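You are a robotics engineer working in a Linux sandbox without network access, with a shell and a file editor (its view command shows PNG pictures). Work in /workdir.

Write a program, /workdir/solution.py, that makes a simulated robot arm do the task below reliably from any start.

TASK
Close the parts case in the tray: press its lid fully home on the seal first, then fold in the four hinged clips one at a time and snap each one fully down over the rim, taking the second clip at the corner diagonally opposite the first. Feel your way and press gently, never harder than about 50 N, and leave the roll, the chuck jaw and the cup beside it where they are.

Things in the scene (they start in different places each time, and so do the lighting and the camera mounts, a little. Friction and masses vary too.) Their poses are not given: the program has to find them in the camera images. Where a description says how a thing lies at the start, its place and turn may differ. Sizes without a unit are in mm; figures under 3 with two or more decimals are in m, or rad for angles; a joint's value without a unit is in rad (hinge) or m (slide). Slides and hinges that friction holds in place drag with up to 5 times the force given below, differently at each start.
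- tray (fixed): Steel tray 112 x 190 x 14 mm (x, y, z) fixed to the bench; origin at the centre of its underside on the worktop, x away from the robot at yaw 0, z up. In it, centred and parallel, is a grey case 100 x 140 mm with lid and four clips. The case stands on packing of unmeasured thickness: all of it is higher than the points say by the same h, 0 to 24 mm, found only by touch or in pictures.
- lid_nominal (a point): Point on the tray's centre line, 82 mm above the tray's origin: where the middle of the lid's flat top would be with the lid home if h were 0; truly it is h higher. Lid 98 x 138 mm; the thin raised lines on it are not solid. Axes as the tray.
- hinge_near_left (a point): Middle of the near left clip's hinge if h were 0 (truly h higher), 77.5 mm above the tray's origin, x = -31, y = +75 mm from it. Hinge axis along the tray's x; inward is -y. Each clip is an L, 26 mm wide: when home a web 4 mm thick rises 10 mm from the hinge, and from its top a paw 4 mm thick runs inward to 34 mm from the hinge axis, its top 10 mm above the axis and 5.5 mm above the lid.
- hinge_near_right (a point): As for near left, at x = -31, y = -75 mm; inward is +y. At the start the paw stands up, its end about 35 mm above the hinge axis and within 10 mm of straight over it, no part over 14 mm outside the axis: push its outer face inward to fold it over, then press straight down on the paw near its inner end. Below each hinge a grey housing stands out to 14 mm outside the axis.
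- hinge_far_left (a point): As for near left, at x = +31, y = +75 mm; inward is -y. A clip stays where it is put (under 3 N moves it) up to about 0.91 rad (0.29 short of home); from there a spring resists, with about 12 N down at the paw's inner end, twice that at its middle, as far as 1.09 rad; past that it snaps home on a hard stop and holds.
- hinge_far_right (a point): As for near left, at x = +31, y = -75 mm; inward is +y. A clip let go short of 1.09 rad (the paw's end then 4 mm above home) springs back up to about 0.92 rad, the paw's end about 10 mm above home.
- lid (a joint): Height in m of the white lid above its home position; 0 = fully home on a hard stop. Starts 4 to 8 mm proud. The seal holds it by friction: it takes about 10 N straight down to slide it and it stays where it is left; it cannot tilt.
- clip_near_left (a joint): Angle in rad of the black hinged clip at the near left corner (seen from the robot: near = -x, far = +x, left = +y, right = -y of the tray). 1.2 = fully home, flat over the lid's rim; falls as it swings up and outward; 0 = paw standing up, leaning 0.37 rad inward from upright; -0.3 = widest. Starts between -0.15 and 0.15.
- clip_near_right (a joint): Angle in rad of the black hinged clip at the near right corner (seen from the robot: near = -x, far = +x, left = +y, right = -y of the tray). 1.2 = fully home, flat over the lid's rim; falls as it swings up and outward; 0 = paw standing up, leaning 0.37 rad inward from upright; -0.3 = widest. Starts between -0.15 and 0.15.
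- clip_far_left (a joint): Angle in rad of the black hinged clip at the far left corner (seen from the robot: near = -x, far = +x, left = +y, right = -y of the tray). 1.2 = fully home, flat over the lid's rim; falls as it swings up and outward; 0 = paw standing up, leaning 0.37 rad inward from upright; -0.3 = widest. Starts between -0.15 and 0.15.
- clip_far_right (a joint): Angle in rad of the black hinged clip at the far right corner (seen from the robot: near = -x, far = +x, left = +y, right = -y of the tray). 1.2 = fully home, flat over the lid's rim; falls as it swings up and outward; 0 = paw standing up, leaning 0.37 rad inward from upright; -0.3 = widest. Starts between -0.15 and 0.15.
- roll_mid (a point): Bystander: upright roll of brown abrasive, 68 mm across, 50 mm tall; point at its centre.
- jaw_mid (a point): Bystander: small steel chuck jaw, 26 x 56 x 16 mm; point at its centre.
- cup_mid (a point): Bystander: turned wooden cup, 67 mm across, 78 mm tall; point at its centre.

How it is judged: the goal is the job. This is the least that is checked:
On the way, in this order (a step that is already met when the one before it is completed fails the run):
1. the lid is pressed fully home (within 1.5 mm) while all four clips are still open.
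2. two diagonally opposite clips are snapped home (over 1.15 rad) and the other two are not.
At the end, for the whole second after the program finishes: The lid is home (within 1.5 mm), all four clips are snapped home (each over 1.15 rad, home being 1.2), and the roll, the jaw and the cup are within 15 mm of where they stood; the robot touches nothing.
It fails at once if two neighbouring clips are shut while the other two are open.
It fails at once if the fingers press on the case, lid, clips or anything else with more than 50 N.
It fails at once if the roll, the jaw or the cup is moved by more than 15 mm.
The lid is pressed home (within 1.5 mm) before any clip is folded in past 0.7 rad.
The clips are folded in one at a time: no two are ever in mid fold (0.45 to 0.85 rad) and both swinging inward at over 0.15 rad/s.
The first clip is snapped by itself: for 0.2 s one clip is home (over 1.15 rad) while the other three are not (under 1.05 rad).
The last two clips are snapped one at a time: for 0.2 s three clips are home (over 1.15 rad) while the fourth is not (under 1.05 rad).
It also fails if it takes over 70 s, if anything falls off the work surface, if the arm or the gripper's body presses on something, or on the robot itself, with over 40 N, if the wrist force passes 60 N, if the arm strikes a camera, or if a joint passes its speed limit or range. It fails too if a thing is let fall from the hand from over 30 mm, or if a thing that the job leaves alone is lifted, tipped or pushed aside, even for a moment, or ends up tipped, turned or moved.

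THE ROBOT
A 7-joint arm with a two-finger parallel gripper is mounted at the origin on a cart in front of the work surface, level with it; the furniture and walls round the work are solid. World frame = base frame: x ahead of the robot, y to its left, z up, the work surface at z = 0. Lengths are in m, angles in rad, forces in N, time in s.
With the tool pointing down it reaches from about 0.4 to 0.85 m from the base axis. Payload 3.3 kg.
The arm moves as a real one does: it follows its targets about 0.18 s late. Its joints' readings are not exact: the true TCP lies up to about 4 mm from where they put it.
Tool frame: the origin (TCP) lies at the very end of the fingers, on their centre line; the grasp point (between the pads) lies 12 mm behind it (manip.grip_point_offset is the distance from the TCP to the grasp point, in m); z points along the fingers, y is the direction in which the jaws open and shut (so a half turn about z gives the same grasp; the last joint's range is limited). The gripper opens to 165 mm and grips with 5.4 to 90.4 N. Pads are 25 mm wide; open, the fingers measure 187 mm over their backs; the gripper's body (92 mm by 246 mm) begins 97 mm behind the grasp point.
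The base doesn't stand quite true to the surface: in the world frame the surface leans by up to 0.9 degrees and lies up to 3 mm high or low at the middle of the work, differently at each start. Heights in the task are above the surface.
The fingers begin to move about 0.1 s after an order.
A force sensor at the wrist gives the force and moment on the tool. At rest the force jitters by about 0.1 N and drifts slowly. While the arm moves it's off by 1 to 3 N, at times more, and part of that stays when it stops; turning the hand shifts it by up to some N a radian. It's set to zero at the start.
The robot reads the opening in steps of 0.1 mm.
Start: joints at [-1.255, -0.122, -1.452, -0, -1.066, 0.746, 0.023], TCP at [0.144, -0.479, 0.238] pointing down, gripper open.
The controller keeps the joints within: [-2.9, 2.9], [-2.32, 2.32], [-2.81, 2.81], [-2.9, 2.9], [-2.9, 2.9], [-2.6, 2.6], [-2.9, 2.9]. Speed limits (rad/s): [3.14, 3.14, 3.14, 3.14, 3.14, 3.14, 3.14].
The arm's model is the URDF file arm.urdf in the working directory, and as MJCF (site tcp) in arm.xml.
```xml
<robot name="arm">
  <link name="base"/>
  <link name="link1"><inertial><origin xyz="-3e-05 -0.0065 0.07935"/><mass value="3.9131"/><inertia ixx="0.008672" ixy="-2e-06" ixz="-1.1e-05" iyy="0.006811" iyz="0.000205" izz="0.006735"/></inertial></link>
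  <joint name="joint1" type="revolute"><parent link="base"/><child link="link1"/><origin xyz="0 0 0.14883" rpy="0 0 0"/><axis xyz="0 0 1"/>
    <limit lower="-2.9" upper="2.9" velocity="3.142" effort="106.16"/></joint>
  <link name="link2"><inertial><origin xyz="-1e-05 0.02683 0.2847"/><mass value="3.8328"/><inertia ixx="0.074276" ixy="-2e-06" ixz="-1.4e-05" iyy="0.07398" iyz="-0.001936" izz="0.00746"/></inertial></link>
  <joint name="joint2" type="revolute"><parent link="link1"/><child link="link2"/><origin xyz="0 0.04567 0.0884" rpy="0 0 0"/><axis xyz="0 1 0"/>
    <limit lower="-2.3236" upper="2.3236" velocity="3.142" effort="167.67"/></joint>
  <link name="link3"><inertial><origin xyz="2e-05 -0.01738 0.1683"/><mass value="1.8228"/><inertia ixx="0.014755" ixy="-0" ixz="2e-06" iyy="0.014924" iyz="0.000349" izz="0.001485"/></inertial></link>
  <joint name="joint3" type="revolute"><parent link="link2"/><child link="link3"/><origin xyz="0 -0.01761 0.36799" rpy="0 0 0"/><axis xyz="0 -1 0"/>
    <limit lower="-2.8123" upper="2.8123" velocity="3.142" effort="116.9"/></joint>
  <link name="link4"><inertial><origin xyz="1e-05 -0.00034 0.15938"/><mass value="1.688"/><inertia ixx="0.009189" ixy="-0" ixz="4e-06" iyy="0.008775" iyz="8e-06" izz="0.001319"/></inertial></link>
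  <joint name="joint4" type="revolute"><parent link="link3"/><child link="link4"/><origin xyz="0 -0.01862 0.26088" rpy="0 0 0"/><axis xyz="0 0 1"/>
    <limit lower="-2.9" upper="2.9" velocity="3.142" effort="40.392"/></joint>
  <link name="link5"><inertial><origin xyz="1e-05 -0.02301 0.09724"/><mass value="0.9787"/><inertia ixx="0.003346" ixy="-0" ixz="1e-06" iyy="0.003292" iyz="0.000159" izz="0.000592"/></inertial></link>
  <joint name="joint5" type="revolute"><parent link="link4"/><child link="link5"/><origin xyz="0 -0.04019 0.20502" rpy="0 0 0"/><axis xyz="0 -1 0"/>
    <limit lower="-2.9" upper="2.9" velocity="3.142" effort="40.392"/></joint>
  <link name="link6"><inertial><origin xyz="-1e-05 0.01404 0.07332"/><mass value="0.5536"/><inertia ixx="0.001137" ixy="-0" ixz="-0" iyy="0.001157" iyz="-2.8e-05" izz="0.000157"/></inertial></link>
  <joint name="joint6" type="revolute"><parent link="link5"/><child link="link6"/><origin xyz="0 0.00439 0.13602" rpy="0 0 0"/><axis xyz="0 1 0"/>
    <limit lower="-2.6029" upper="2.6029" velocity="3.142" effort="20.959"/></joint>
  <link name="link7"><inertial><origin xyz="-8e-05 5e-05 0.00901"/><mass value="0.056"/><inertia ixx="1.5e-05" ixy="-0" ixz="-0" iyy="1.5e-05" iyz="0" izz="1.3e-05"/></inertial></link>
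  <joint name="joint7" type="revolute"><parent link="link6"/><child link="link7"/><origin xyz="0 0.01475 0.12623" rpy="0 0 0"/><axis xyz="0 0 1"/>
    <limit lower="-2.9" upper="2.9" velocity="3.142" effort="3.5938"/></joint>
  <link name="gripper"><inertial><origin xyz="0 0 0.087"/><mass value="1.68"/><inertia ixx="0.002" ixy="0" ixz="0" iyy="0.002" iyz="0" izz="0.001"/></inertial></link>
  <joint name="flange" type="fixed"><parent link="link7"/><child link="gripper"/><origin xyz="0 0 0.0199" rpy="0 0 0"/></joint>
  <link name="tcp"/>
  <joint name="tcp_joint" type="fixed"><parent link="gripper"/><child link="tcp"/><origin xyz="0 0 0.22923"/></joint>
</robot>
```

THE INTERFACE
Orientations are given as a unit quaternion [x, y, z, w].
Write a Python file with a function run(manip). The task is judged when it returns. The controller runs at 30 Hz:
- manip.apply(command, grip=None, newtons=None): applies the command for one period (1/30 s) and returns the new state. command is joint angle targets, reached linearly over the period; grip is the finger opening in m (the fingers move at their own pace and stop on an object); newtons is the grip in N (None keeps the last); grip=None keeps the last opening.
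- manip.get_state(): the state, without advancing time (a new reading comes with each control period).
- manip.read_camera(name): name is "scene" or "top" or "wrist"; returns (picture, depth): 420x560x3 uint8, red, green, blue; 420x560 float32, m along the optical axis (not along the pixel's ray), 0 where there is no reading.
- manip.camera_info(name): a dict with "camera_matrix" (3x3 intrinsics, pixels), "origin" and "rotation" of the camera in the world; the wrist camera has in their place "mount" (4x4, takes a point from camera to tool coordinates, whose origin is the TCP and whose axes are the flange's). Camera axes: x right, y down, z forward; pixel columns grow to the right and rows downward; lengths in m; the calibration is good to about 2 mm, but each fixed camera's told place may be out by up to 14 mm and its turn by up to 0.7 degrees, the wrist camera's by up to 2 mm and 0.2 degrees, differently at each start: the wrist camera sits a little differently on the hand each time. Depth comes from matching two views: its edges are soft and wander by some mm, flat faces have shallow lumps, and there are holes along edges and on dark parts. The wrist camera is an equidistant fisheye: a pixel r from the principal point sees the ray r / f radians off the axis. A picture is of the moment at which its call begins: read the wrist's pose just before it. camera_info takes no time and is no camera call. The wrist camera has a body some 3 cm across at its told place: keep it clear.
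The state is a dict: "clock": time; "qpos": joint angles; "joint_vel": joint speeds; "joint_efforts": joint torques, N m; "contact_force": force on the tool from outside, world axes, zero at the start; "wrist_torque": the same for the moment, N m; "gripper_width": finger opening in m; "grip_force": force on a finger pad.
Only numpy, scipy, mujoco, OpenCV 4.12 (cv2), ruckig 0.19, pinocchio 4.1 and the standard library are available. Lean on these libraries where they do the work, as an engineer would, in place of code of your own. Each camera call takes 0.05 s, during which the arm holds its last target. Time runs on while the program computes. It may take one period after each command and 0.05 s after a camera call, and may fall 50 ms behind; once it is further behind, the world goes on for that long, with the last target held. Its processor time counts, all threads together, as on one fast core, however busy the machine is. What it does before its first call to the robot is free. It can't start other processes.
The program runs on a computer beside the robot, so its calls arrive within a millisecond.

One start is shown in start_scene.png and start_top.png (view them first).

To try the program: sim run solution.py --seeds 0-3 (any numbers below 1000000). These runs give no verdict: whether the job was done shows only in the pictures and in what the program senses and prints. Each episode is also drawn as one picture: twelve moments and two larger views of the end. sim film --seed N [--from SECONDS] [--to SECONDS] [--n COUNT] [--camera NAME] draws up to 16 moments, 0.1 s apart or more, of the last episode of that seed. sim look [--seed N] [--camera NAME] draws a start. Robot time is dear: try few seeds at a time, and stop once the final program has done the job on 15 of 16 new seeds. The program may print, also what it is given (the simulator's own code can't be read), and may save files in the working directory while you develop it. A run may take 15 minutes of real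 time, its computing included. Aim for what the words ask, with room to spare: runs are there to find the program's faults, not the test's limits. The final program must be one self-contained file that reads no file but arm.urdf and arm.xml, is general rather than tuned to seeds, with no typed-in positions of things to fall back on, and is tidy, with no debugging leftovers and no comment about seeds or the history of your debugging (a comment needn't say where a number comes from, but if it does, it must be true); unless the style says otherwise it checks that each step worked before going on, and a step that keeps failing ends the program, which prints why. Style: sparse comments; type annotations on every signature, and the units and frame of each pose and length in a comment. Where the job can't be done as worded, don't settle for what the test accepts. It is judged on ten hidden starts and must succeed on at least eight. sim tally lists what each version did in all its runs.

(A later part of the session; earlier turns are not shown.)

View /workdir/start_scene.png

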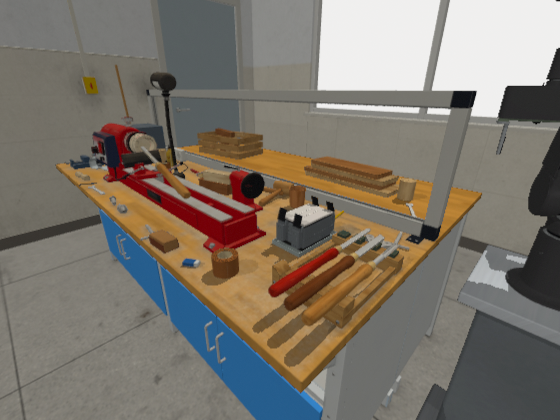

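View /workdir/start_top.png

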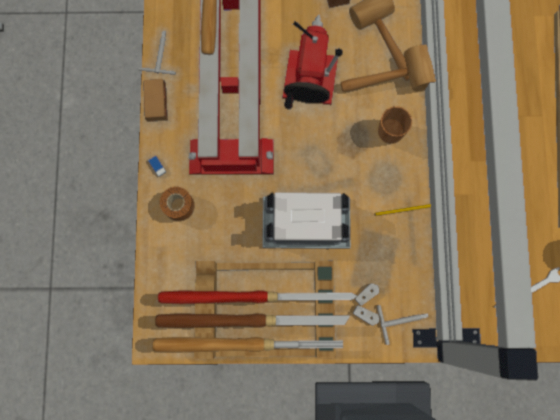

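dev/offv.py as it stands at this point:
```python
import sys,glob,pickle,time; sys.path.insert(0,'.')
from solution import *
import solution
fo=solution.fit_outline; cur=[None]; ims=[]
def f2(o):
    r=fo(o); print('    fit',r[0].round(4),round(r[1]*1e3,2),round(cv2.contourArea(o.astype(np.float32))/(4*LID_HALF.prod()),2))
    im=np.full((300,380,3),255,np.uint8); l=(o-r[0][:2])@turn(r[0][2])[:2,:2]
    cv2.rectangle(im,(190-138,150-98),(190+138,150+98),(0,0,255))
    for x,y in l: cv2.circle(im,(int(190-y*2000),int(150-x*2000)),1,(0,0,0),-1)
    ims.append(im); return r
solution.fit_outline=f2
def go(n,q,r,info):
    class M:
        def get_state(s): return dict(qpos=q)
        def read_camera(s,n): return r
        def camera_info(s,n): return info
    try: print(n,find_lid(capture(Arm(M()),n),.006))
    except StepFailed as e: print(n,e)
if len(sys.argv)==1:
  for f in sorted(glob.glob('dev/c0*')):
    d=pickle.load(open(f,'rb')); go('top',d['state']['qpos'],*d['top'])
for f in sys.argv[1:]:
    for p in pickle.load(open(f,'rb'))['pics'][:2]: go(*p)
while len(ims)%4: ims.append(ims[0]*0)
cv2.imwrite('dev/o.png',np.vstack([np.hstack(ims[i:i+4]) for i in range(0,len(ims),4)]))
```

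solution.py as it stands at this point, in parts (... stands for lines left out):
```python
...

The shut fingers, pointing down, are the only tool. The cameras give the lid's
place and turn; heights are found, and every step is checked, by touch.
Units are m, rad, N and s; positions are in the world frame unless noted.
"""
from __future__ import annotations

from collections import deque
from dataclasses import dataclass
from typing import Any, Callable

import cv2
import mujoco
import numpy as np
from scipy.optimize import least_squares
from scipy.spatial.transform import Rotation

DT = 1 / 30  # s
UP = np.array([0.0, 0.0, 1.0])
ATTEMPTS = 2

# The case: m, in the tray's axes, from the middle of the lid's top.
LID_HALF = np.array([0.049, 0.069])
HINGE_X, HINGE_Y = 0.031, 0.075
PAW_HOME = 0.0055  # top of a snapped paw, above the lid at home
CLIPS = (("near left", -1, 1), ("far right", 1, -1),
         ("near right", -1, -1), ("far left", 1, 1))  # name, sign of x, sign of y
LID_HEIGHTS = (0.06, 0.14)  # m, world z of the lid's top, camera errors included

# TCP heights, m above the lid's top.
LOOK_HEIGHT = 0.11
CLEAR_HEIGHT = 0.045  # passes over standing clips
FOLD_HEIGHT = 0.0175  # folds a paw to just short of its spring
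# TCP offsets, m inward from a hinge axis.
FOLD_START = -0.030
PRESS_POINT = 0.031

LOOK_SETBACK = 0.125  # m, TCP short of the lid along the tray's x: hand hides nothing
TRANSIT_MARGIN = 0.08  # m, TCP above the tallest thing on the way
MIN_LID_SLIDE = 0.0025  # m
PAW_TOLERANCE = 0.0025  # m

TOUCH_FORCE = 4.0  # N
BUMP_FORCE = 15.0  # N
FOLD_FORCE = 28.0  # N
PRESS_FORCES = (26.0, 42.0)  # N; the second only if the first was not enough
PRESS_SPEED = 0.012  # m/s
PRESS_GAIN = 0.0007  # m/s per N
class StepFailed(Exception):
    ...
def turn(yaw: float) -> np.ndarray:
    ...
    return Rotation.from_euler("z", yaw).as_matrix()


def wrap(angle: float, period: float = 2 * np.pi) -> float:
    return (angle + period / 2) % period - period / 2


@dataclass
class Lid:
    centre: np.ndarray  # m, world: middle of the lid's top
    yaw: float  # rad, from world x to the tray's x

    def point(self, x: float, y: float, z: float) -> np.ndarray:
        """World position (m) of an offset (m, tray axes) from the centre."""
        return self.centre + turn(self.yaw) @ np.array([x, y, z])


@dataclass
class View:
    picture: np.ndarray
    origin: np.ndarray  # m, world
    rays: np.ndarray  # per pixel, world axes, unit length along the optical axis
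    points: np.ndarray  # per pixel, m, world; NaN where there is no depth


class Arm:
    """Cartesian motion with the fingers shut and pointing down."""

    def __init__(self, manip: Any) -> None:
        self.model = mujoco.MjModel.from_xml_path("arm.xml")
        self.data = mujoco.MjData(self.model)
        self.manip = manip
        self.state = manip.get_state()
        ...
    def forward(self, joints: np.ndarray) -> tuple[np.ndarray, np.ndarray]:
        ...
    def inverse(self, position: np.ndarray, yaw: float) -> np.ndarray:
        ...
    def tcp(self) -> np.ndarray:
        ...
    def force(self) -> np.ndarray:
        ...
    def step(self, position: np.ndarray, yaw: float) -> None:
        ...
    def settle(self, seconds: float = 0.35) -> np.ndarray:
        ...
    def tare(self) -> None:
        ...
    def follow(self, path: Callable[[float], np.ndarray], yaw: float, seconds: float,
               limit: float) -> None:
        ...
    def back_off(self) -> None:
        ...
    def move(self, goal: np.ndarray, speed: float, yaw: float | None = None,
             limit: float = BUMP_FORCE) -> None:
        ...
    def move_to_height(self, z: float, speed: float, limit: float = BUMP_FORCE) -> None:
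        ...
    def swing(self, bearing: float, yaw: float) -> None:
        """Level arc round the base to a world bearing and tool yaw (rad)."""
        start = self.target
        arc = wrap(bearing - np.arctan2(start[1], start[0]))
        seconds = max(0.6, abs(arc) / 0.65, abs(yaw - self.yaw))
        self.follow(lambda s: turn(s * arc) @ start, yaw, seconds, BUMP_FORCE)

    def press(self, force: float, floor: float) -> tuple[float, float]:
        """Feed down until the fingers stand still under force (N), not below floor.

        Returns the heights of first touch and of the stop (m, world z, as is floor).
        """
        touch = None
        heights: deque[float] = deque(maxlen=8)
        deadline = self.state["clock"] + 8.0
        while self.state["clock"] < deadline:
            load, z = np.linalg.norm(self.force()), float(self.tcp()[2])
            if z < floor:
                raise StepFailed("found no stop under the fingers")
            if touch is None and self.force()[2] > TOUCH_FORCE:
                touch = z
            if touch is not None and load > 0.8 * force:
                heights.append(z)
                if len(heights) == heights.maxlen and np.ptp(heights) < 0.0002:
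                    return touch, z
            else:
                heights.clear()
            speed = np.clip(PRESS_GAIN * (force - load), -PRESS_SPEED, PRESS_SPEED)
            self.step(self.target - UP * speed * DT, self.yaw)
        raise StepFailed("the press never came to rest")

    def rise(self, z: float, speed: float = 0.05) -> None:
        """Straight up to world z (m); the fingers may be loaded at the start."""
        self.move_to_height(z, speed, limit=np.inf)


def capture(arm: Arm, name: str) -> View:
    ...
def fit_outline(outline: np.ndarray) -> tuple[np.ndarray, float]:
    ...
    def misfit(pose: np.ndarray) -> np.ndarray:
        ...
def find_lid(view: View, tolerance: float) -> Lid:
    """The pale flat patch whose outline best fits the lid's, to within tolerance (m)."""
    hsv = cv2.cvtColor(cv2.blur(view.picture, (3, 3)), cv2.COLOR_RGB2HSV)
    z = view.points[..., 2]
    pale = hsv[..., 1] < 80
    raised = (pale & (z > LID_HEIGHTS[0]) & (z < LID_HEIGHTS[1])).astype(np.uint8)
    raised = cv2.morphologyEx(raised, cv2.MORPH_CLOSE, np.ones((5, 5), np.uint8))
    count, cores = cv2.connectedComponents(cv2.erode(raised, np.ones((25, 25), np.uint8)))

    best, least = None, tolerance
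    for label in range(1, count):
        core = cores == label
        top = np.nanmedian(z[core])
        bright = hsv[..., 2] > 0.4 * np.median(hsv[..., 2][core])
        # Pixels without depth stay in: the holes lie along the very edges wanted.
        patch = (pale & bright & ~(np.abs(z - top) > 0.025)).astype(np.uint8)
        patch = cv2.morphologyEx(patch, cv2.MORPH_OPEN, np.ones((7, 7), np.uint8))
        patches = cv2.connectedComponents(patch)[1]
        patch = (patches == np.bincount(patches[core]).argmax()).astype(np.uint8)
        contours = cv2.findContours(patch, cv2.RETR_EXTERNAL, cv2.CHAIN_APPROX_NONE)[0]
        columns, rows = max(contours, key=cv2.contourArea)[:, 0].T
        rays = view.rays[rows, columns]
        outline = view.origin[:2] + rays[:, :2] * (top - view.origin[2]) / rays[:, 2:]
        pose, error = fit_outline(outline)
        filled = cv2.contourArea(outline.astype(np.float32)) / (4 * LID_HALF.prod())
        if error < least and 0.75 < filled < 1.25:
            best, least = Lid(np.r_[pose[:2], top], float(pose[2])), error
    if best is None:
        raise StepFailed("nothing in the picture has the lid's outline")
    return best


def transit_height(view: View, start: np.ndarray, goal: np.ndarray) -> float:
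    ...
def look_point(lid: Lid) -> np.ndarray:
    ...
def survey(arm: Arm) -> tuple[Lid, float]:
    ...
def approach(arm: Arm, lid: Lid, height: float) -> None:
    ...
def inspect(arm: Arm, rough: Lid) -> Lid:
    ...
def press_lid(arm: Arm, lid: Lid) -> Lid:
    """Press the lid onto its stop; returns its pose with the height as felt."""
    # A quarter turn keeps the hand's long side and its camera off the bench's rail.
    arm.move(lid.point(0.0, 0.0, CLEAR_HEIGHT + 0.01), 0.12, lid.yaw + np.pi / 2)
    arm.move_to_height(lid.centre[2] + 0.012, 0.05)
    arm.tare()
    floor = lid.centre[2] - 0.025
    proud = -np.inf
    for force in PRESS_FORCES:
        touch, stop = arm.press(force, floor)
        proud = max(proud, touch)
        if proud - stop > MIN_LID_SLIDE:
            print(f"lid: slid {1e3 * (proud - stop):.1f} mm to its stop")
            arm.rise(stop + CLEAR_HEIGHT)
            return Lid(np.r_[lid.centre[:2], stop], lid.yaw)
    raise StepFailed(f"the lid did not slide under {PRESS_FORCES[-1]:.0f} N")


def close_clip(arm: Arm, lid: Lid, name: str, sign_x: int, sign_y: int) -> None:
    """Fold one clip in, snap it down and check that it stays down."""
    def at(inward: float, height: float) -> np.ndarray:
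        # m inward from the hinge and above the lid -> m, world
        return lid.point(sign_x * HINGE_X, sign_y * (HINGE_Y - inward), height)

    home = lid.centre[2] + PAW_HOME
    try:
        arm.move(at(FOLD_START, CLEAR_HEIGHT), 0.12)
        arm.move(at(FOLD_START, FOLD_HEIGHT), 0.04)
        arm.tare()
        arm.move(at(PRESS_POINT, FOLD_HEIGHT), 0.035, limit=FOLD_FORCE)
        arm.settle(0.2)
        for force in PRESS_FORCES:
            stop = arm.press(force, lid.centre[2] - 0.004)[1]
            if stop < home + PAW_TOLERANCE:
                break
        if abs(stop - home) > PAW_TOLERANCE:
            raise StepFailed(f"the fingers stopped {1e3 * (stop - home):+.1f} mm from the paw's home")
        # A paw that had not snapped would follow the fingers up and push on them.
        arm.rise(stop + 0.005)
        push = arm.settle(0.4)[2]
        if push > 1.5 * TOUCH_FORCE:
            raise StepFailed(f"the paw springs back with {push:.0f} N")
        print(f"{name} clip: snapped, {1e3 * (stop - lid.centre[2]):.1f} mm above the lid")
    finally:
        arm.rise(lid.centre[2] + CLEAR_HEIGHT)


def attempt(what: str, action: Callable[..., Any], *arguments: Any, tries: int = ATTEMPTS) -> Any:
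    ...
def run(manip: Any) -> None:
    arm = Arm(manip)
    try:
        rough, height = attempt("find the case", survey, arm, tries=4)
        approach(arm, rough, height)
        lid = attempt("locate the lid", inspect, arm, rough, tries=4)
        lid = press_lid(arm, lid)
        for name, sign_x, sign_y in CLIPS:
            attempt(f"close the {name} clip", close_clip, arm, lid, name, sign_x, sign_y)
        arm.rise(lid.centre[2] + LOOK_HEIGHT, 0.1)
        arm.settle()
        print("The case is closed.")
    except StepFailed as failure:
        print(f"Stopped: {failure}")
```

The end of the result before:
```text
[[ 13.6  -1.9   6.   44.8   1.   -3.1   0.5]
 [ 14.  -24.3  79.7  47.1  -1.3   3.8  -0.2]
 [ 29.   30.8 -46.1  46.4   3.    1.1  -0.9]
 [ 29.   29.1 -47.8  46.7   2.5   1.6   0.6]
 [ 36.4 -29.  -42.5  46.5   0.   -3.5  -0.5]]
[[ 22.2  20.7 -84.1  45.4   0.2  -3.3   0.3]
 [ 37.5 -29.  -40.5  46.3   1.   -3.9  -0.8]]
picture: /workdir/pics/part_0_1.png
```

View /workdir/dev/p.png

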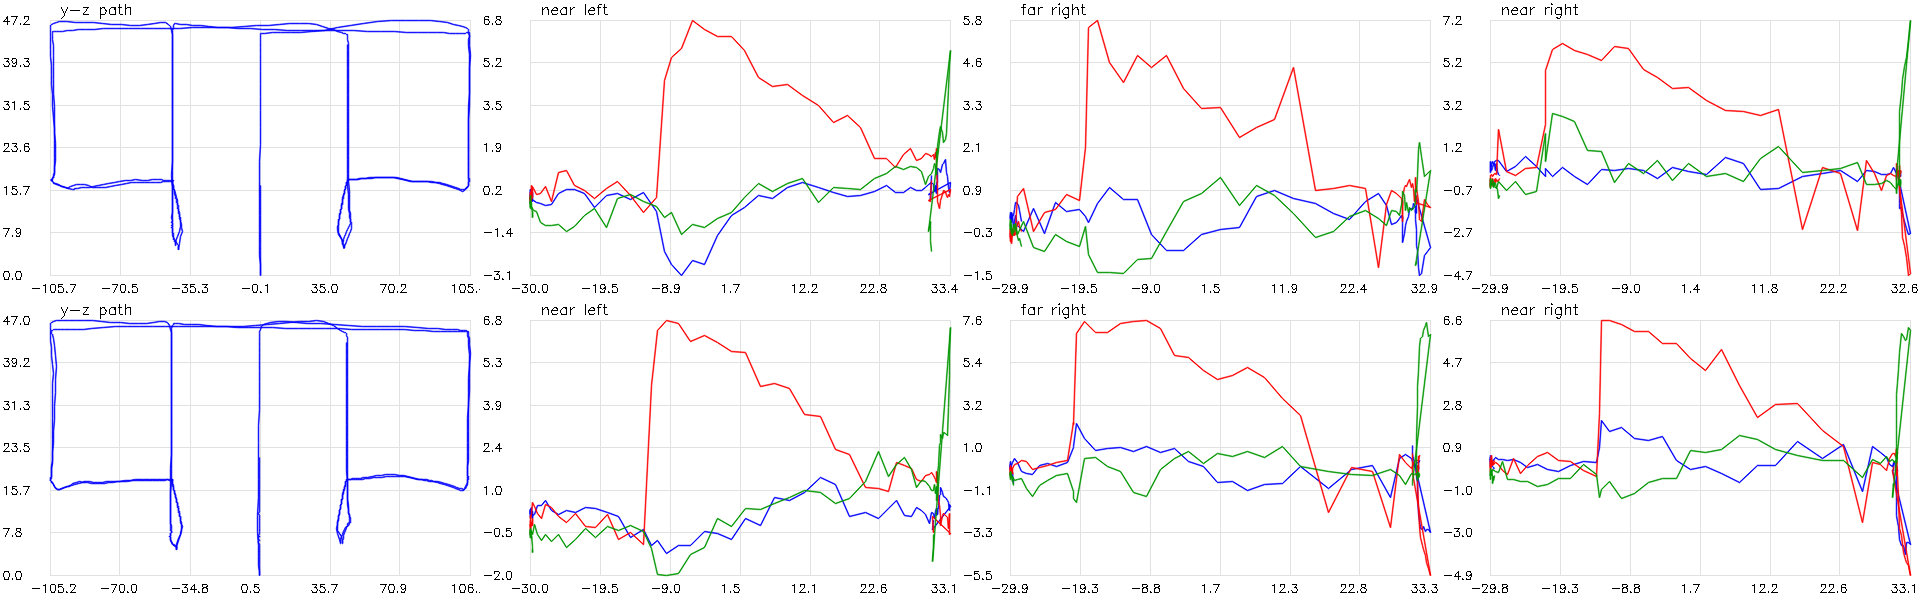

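```bash
cd /workdir; python3 - <<'E'
s=open('solution.py').read()
def rep(a,b):
    global s
    assert s.count(a)==1,a
    s=s.replace(a,b)
rep("FOLD_START = -0.030","FOLD_START = -0.034")
rep("from collections import deque\nfrom dataclasses import dataclass\n","from collections import deque\nfrom dataclasses import dataclass\nfrom itertools import product\n")
rep('''class Arm:
''','''@dataclass
class Stroke:
    touch: float  # m, world z at first touch
    stop: float  # m, world z at rest
    drag: float  # N, load halfway between the two


class Arm:
''')
rep('''-> tuple[float, float]:
        """Feed down until the fingers stand still under force (N), not below floor.

        Returns the heights of first touch and of the stop (m, world z, as is floor).
        """
        touch = None
        heights: deque[float] = deque(maxlen=8)
        deadline = self.state["clock"] + 8.0
''','''-> Stroke:
        """Feed down until at rest under force (N), no lower than floor (m, world z)."""
        trace: list[tuple[float, float]] = []  # world z (m) and load (N) since first touch
        heights: deque[float] = deque(maxlen=8)
        deadline = self.state["clock"] + 12.0
''')
rep('''            if touch is None and self.force()[2] > TOUCH_FORCE:
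                touch = z
            if touch is not None and load > 0.8 * force:
''','''            if trace or self.force()[2] > TOUCH_FORCE:
                trace.append((z, load))
            if trace and load > 0.8 * force:
''')
rep('''                    return touch, z
''','''                    touch = trace[0][0]
                    drag = min(trace, key=lambda sample: abs(sample[0] - (touch + z) / 2))[1]
                    return Stroke(touch, z, drag)
''')
rep("load, z = np.linalg.norm(self.force()), float","load, z = float(np.linalg.norm(self.force())), float")
rep('''    for label in range(1, count):''','''    for label, shade in product(range(1, count), SHADES):''')
rep("> 0.4 * np.median","> shade * np.median")
rep('''camera errors included
''','''camera errors included
SHADES = (0.4, 0.25)  # darkest share of the lid's brightness taken for shadow on it
''')
rep('''        pose, error = fit_outline(outline)
        filled = cv2.contourArea(outline.astype(np.float32)) / (4 * LID_HALF.prod())
        if error < least and 0.75 < filled < 1.25:
''','''        filled = cv2.contourArea(outline.astype(np.float32)) / (4 * LID_HALF.prod())
        if not 0.75 < filled < 1.25:
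            continue
        pose, error = fit_outline(outline)
        if error < least:
''')
a=s.index("    arm.move_to_height(lid.centre[2] + 0.012"); b=s.index("def close_clip")
s=s[:a]+'''    arm.move_to_height(lid.centre[2] + 0.014, 0.05)
    arm.tare()
    proud = -np.inf
    try:
        for force in PRESS_FORCES:
            stroke = arm.press(force, lid.centre[2] - 0.025)
            proud = max(proud, stroke.touch)
            slide = proud - stroke.stop
            # Home: it slid, then stood still under clearly more than the seal's drag.
            if slide > MIN_LID_SLIDE and (stroke.drag < force - 5.0 or force == PRESS_FORCES[-1]):
                print(f"lid: slid {1e3 * slide:.1f} mm under {stroke.drag:.0f} N to its stop")
                return Lid(np.r_[lid.centre[:2], stroke.stop], lid.yaw)
        raise StepFailed(f"the lid did not slide under {PRESS_FORCES[-1]:.0f} N")
    finally:
        arm.rise(arm.tcp()[2] + CLEAR_HEIGHT)


'''+s[b:]
rep("0.004)[1]","0.004).stop")
rep("keeps the hand's long side and its camera off the bench's rail.","keeps the hand's long ends and its camera away from the bench's rail.")
rep("# m, TCP short of the lid along the tray's x: hand hides nothing","# m, along the tray's -x from the lid, so the hand does not hide it")
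open('solution.py','w').write(s)
E
python3 dev/offv.py dev/r_*.pkl | grep Lid; sim run solution.py --seeds 100-103
```

```text
top Lid(centre=array([0.58353972, 0.24996118, 0.10170547]), yaw=0.12240528476930693)
wrist Lid(centre=array([0.59226526, 0.23754128, 0.11060785]), yaw=0.1214406610292892)
top Lid(centre=array([0.58543681, 0.20064251, 0.1123162 ]), yaw=-0.18953089800583464)
wrist Lid(centre=array([0.58050844, 0.20533831, 0.11136347]), yaw=-0.11003074450463511)
seed 100: ran (47.1 s)
  peaks (forces smoothed over 0.04 s; joint_speed as a share of its limit): {'wrist_N': 26.12, 'joint_speed': 0.6}
  printed:
    lid: slid 7.8 mm under 11 N to its stop
    near left clip: snapped, 5.5 mm above the lid
    far right clip: snapped, 5.1 mm above the lid
    near right clip: snapped, 5.5 mm above the lid
    far left clip: snapped, 5.1 mm above the lid
    The case is closed.
seed 101: ran (47.4 s)
  peaks (forces smoothed over 0.04 s; joint_speed as a share of its limit): {'wrist_N': 26.3, 'joint_speed': 0.59}
  printed:
    lid: slid 5.7 mm under 12 N to its stop
    near left clip: snapped, 4.4 mm above the lid
    far right clip: snapped, 6.1 mm above the lid
    near right clip: snapped, 5.1 mm above the lid
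    far left clip: snapped, 5.4 mm above the lid
    The case is closed.
seed 102: ran (47.53 s)
  peaks (forces smoothed over 0.04 s; joint_speed as a share of its limit): {'wrist_N': 26.17, 'joint_speed': 0.6}
  printed:
    lid: slid 6.5 mm under 11 N to its stop
    near left clip: snapped, 5.7 mm above the lid
    far right clip: snapped, 5.0 mm above the lid
    near right clip: snapped, 4.7 mm above the lid
    far left clip: snapped, 5.9 mm above the lid
    The case is closed.
seed 103: ran (47.53 s)
  peaks (forces smoothed over 0.04 s; joint_speed as a share of its limit): {'wrist_N': 25.75, 'joint_speed': 0.59}
  printed:
    lid: slid 6.8 mm under 12 N to its stop
    near left clip: snapped, 4.9 mm above the lid
    far right clip: snapped, 5.6 mm above the lid
    near right clip: snapped, 5.0 mm above the lid
    far left clip: snapped, 5.5 mm above the lid
    The case is closed.
seed 100 drawn, picture: /workdir/pics/film_13_100.png
seed 101 drawn, picture: /workdir/pics/film_13_101.png
seed 102 drawn, picture: /workdir/pics/film_13_102.png
seed 103 drawn, picture: /workdir/pics/film_13_103.png
4 run
```

View /workdir/pics/film_13_101.png

```bash
cd /workdir; sim film --seed 101 --from 13 --to 45 --n 16 --camera wrist;  sim film --seed 103 --from 1.5 --to 9 --n 12 --camera scene
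```

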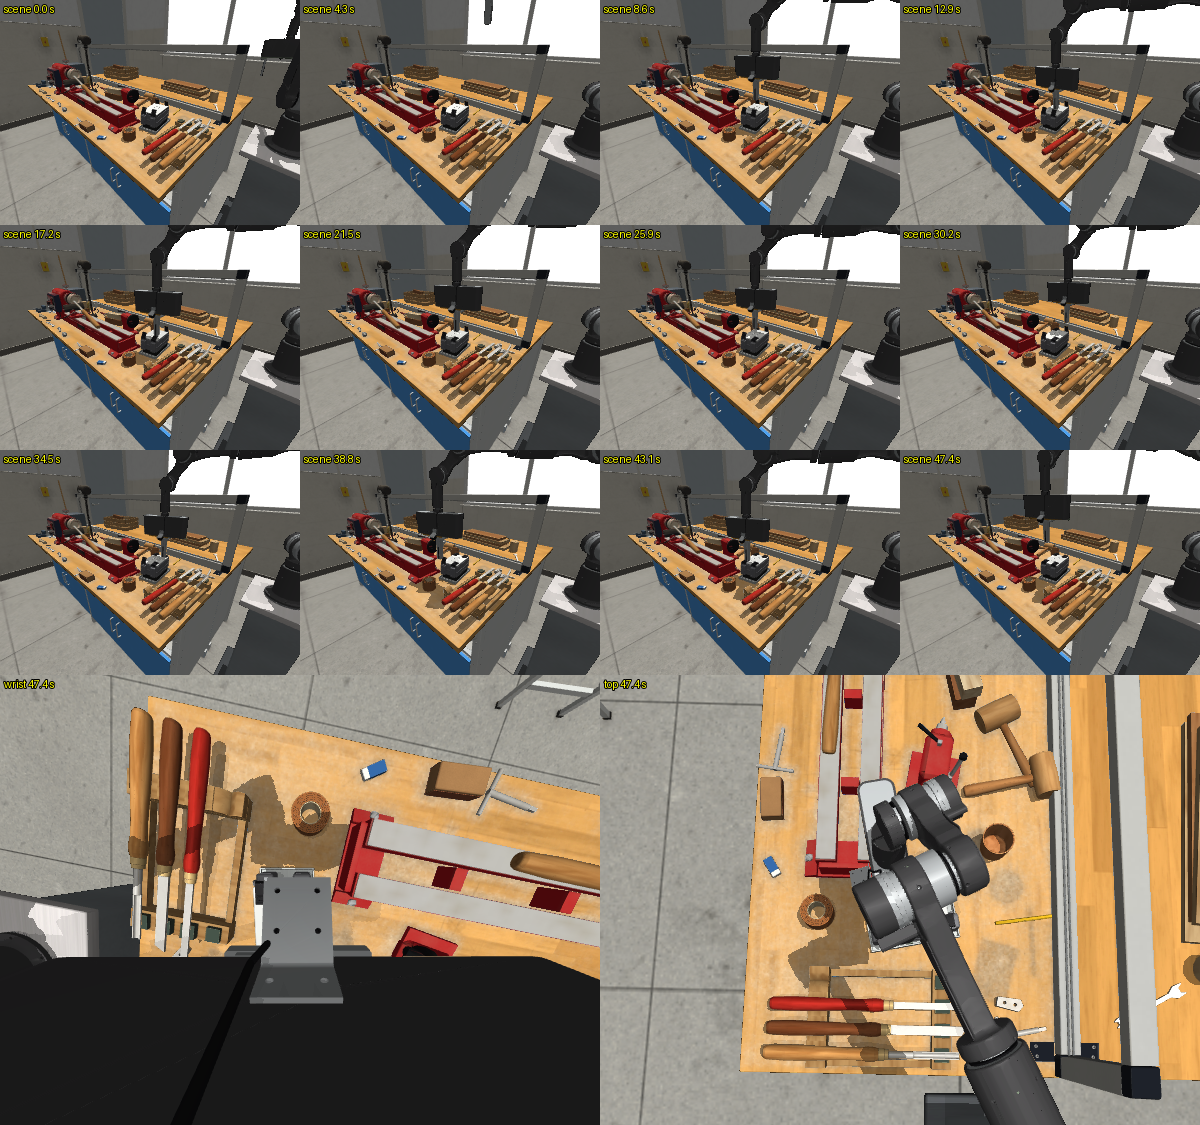

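```text
picture: /workdir/pics/part_1_101.png
picture: /workdir/pics/part_2_103.png
```

```bash
cd /workdir; sed -i 's/        arm.rise(lid.centre\[2\] + LOOK_HEIGHT, 0.1)/        arm.move(look_point(lid), 0.12, lid.yaw)/' solution.py
python3 - <<'E'
s=open('solution.py').read()
s=s.replace("def rise(self, z: float, speed: float = 0.05)","def rise(self, z: float)").replace("self.move_to_height(z, speed, limit=np.inf)","self.move_to_height(z, 0.05, limit=np.inf)")
open('solution.py','w').write(s)
E
sim film --seed 0 --from 22.8 --to 30.6 --n 2 --camera top; sim film --seed 0 --from 22.8 --to 30.6 --n 2 --camera scene; ls pics | grep part
```

```text
picture: /workdir/pics/part_3_0.png
picture: /workdir/pics/part_4_0.png
part_0_1.png
part_1_101.png
part_2_103.png
part_3_0.png
part_4_0.png
```

View /workdir/pics/part_3_0.png

View /workdir/pics/part_2_103.png

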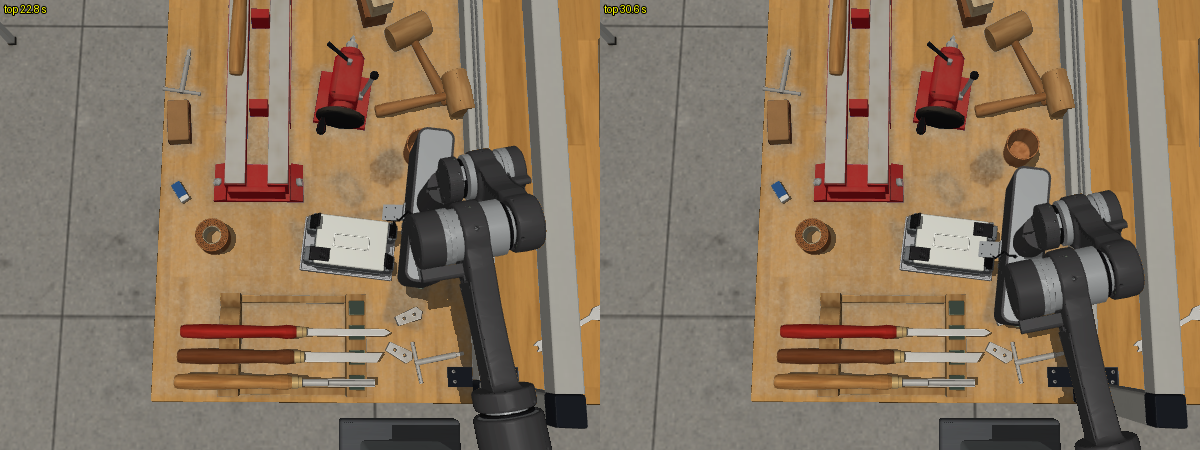

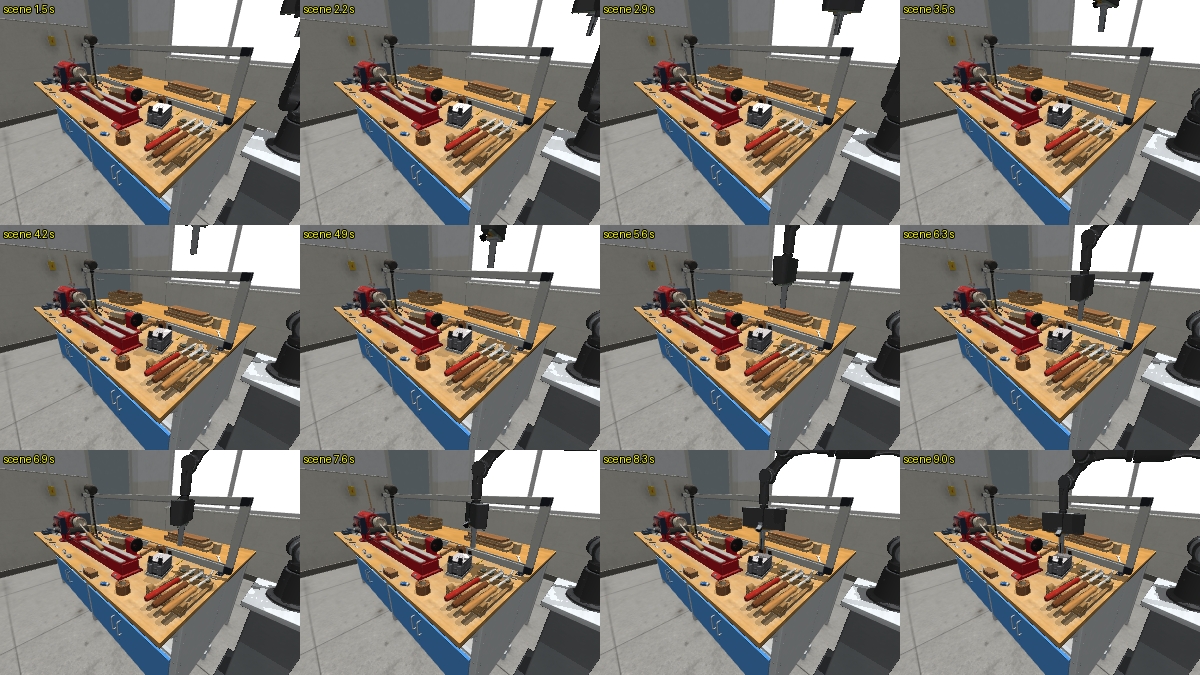

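```bash
cd /workdir; sim run solution.py --seeds 200-203 | grep -v drawn
```

```text
seed 200: ran (48.37 s)
  peaks (forces smoothed over 0.04 s; joint_speed as a share of its limit): {'wrist_N': 26.21, 'joint_speed': 0.59}
  printed:
    lid: slid 7.8 mm under 12 N to its stop
    near left clip: snapped, 4.7 mm above the lid
    far right clip: snapped, 5.8 mm above the lid
    near right clip: snapped, 4.9 mm above the lid
    far left clip: snapped, 5.7 mm above the lid
    The case is closed.
seed 201: ran (47.9 s)
  peaks (forces smoothed over 0.04 s; joint_speed as a share of its limit): {'wrist_N': 26.06, 'joint_speed': 0.6}
  printed:
    lid: slid 5.2 mm under 10 N to its stop
    near left clip: snapped, 5.5 mm above the lid
    far right clip: snapped, 5.0 mm above the lid
    near right clip: snapped, 4.5 mm above the lid
    far left clip: snapped, 6.0 mm above the lid
    The case is closed.
seed 202: ran (48.27 s)
  peaks (forces smoothed over 0.04 s; joint_speed as a share of its limit): {'wrist_N': 26.22, 'joint_speed': 0.59}
  printed:
    lid: slid 7.6 mm under 12 N to its stop
    near left clip: snapped, 5.5 mm above the lid
    far right clip: snapped, 5.0 mm above the lid
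    near right clip: snapped, 5.0 mm above the lid
    far left clip: snapped, 5.5 mm above the lid
    The case is closed.
seed 203: ran (48.03 s)
  peaks (forces smoothed over 0.04 s; joint_speed as a share of its limit): {'wrist_N': 26.4, 'joint_speed': 0.61}
  printed:
    lid: slid 6.0 mm under 11 N to its stop
    near left clip: snapped, 4.8 mm above the lid
    far right clip: snapped, 5.8 mm above the lid
    near right clip: snapped, 5.4 mm above the lid
    far left clip: snapped, 5.3 mm above the lid
    The case is closed.
4 run
```

```bash
cd /workdir; for r in 204-209 210-215; do sim run solution.py --seeds $r | grep -v -e drawn -e printed | sed 's/(forces.*limit)//'; done
python3 - <<'E'
import cv2,glob,numpy as np
t=[]
for s in range(200,216):
    im=cv2.imread(sorted(glob.glob(f'pics/film_*_{s}.png'))[-1]); c=cv2.resize(im[675:875,130:470],(476,280)); cv2.putText(c,str(s),(5,20),0,.7,(255,255,255),2); t.append(c)
cv2.imwrite('dev/end.png',np.vstack([np.hstack(t[i:i+4]) for i in range(0,16,4)]))
t=[]
for s in range(200,216):
    im=cv2.imread(sorted(glob.glob(f'pics/film_*_{s}.png'))[-1]); t.append(cv2.resize(np.hstack([im[70:180,100:230],im[520:630,1000:1130]]),None,fx=1.8,fy=1.8))
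cv2.imwrite('dev/by.png',np.vstack([np.hstack(t[i:i+4]) for i in range(0,16,4)]))
E
sim tally
```

View /workdir/dev/end.png

View /workdir/dev/by.png

```text
seed 204: ran (48.47 s)
  peaks : {'wrist_N': 26.22, 'joint_speed': 0.61}
    lid: slid 5.4 mm under 11 N to its stop
    near left clip: snapped, 5.6 mm above the lid
    far right clip: snapped, 5.0 mm above the lid
    near right clip: snapped, 4.8 mm above the lid
    far left clip: snapped, 5.8 mm above the lid
    The case is closed.
seed 205: ran (47.97 s)
  peaks : {'wrist_N': 26.21, 'joint_speed': 0.61}
    lid: slid 4.6 mm under 11 N to its stop
    near left clip: snapped, 5.3 mm above the lid
    far right clip: snapped, 5.3 mm above the lid
    near right clip: snapped, 4.9 mm above the lid
    far left clip: snapped, 5.8 mm above the lid
    The case is closed.
seed 206: ran (47.97 s)
  peaks : {'wrist_N': 26.12, 'joint_speed': 0.6}
    lid: slid 7.7 mm under 11 N to its stop
    near left clip: snapped, 5.0 mm above the lid
    far right clip: snapped, 5.6 mm above the lid
    near right clip: snapped, 4.8 mm above the lid
    far left clip: snapped, 5.7 mm above the lid
    The case is closed.
seed 207: ran (48.2 s)
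  peaks : {'wrist_N': 26.41, 'joint_speed': 0.62}
    lid: slid 7.5 mm under 12 N to its stop
    near left clip: snapped, 5.6 mm above the lid
    far right clip: snapped, 5.0 mm above the lid
    near right clip: snapped, 5.6 mm above the lid
    far left clip: snapped, 5.0 mm above the lid
    The case is closed.
seed 208: ran (48.5 s)
  peaks : {'wrist_N': 26.74, 'joint_speed': 0.61}
    lid: slid 8.0 mm under 11 N to its stop
    near left clip: snapped, 5.7 mm above the lid
    far right clip: snapped, 4.8 mm above the lid
    near right clip: snapped, 4.9 mm above the lid
    far left clip: snapped, 5.6 mm above the lid
    The case is closed.
seed 209: ran (48.07 s)
  peaks : {'wrist_N': 26.08, 'joint_speed': 0.62}
    lid: slid 7.1 mm under 12 N to its stop
    near left clip: snapped, 5.4 mm above the lid
    far right clip: snapped, 5.2 mm above the lid
    near right clip: snapped, 5.6 mm above the lid
    far left clip: snapped, 5.0 mm above the lid
    The case is closed.
6 run
seed 210: ran (47.7 s)
  peaks : {'wrist_N': 25.98, 'joint_speed': 0.57}
    lid: slid 6.0 mm under 12 N to its stop
    near left clip: snapped, 5.0 mm above the lid
    far right clip: snapped, 5.6 mm above the lid
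    near right clip: snapped, 5.6 mm above the lid
    far left clip: snapped, 5.0 mm above the lid
    The case is closed.
seed 211: ran (48.1 s)
  peaks : {'wrist_N': 26.41, 'joint_speed': 0.59}
    lid: slid 6.5 mm under 12 N to its stop
    near left clip: snapped, 5.6 mm above the lid
    far right clip: snapped, 4.9 mm above the lid
    near right clip: snapped, 4.9 mm above the lid
    far left clip: snapped, 5.7 mm above the lid
    The case is closed.
seed 212: ran (48.23 s)
  peaks : {'wrist_N': 26.2, 'joint_speed': 0.59}
    lid: slid 6.8 mm under 11 N to its stop
    near left clip: snapped, 4.6 mm above the lid
    far right clip: snapped, 6.0 mm above the lid
    near right clip: snapped, 5.2 mm above the lid
    far left clip: snapped, 5.4 mm above the lid
    The case is closed.
seed 213: ran (48.0 s)
  peaks : {'wrist_N': 26.15, 'joint_speed': 0.62}
    lid: slid 4.6 mm under 11 N to its stop
    near left clip: snapped, 5.2 mm above the lid
    far right clip: snapped, 5.4 mm above the lid
    near right clip: snapped, 4.9 mm above the lid
    far left clip: snapped, 5.8 mm above the lid
    The case is closed.
seed 214: ran (48.23 s)
  peaks : {'wrist_N': 26.9, 'joint_speed': 0.61}
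    lid: slid 7.4 mm under 12 N to its stop
    near left clip: snapped, 5.6 mm above the lid
    far right clip: snapped, 4.9 mm above the lid
    near right clip: snapped, 4.3 mm above the lid
    far left clip: snapped, 6.2 mm above the lid
    The case is closed.
seed 215: ran (47.83 s)
  peaks : {'wrist_N': 26.32, 'joint_speed': 0.59}
    lid: slid 6.6 mm under 12 N to its stop
    near left clip: snapped, 5.6 mm above the lid
    far right clip: snapped, 5.1 mm above the lid
    near right clip: snapped, 5.7 mm above the lid
    far left clip: snapped, 4.9 mm above the lid
    The case is closed.
6 run
version 1, dev/cap0.py: 4 runs, on seeds 0-3; peak wrist force 0 N, highest fall 0 mm, largest shift of a thing to be left alone 0 mm
version 2, dev/e1.py: 3 runs, on seeds 0-2; peak wrist force 40 N, highest fall 0 mm, largest shift of a thing to be left alone 0 mm
version 3, dev/t.py: 2 runs, on seeds 0-1; peak wrist force 26 N, highest fall 0 mm, largest shift of a thing to be left alone 0 mm
version 4, solution.py: 4 runs, on seeds 100-103; peak wrist force 26 N, highest fall 0 mm, largest shift of a thing to be left alone 0 mm
version 5, solution.py as it stands: 16 runs, on seeds 200-215; peak wrist force 27 N, highest fall 0 mm, largest shift of a thing to be left alone 0 mm
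```

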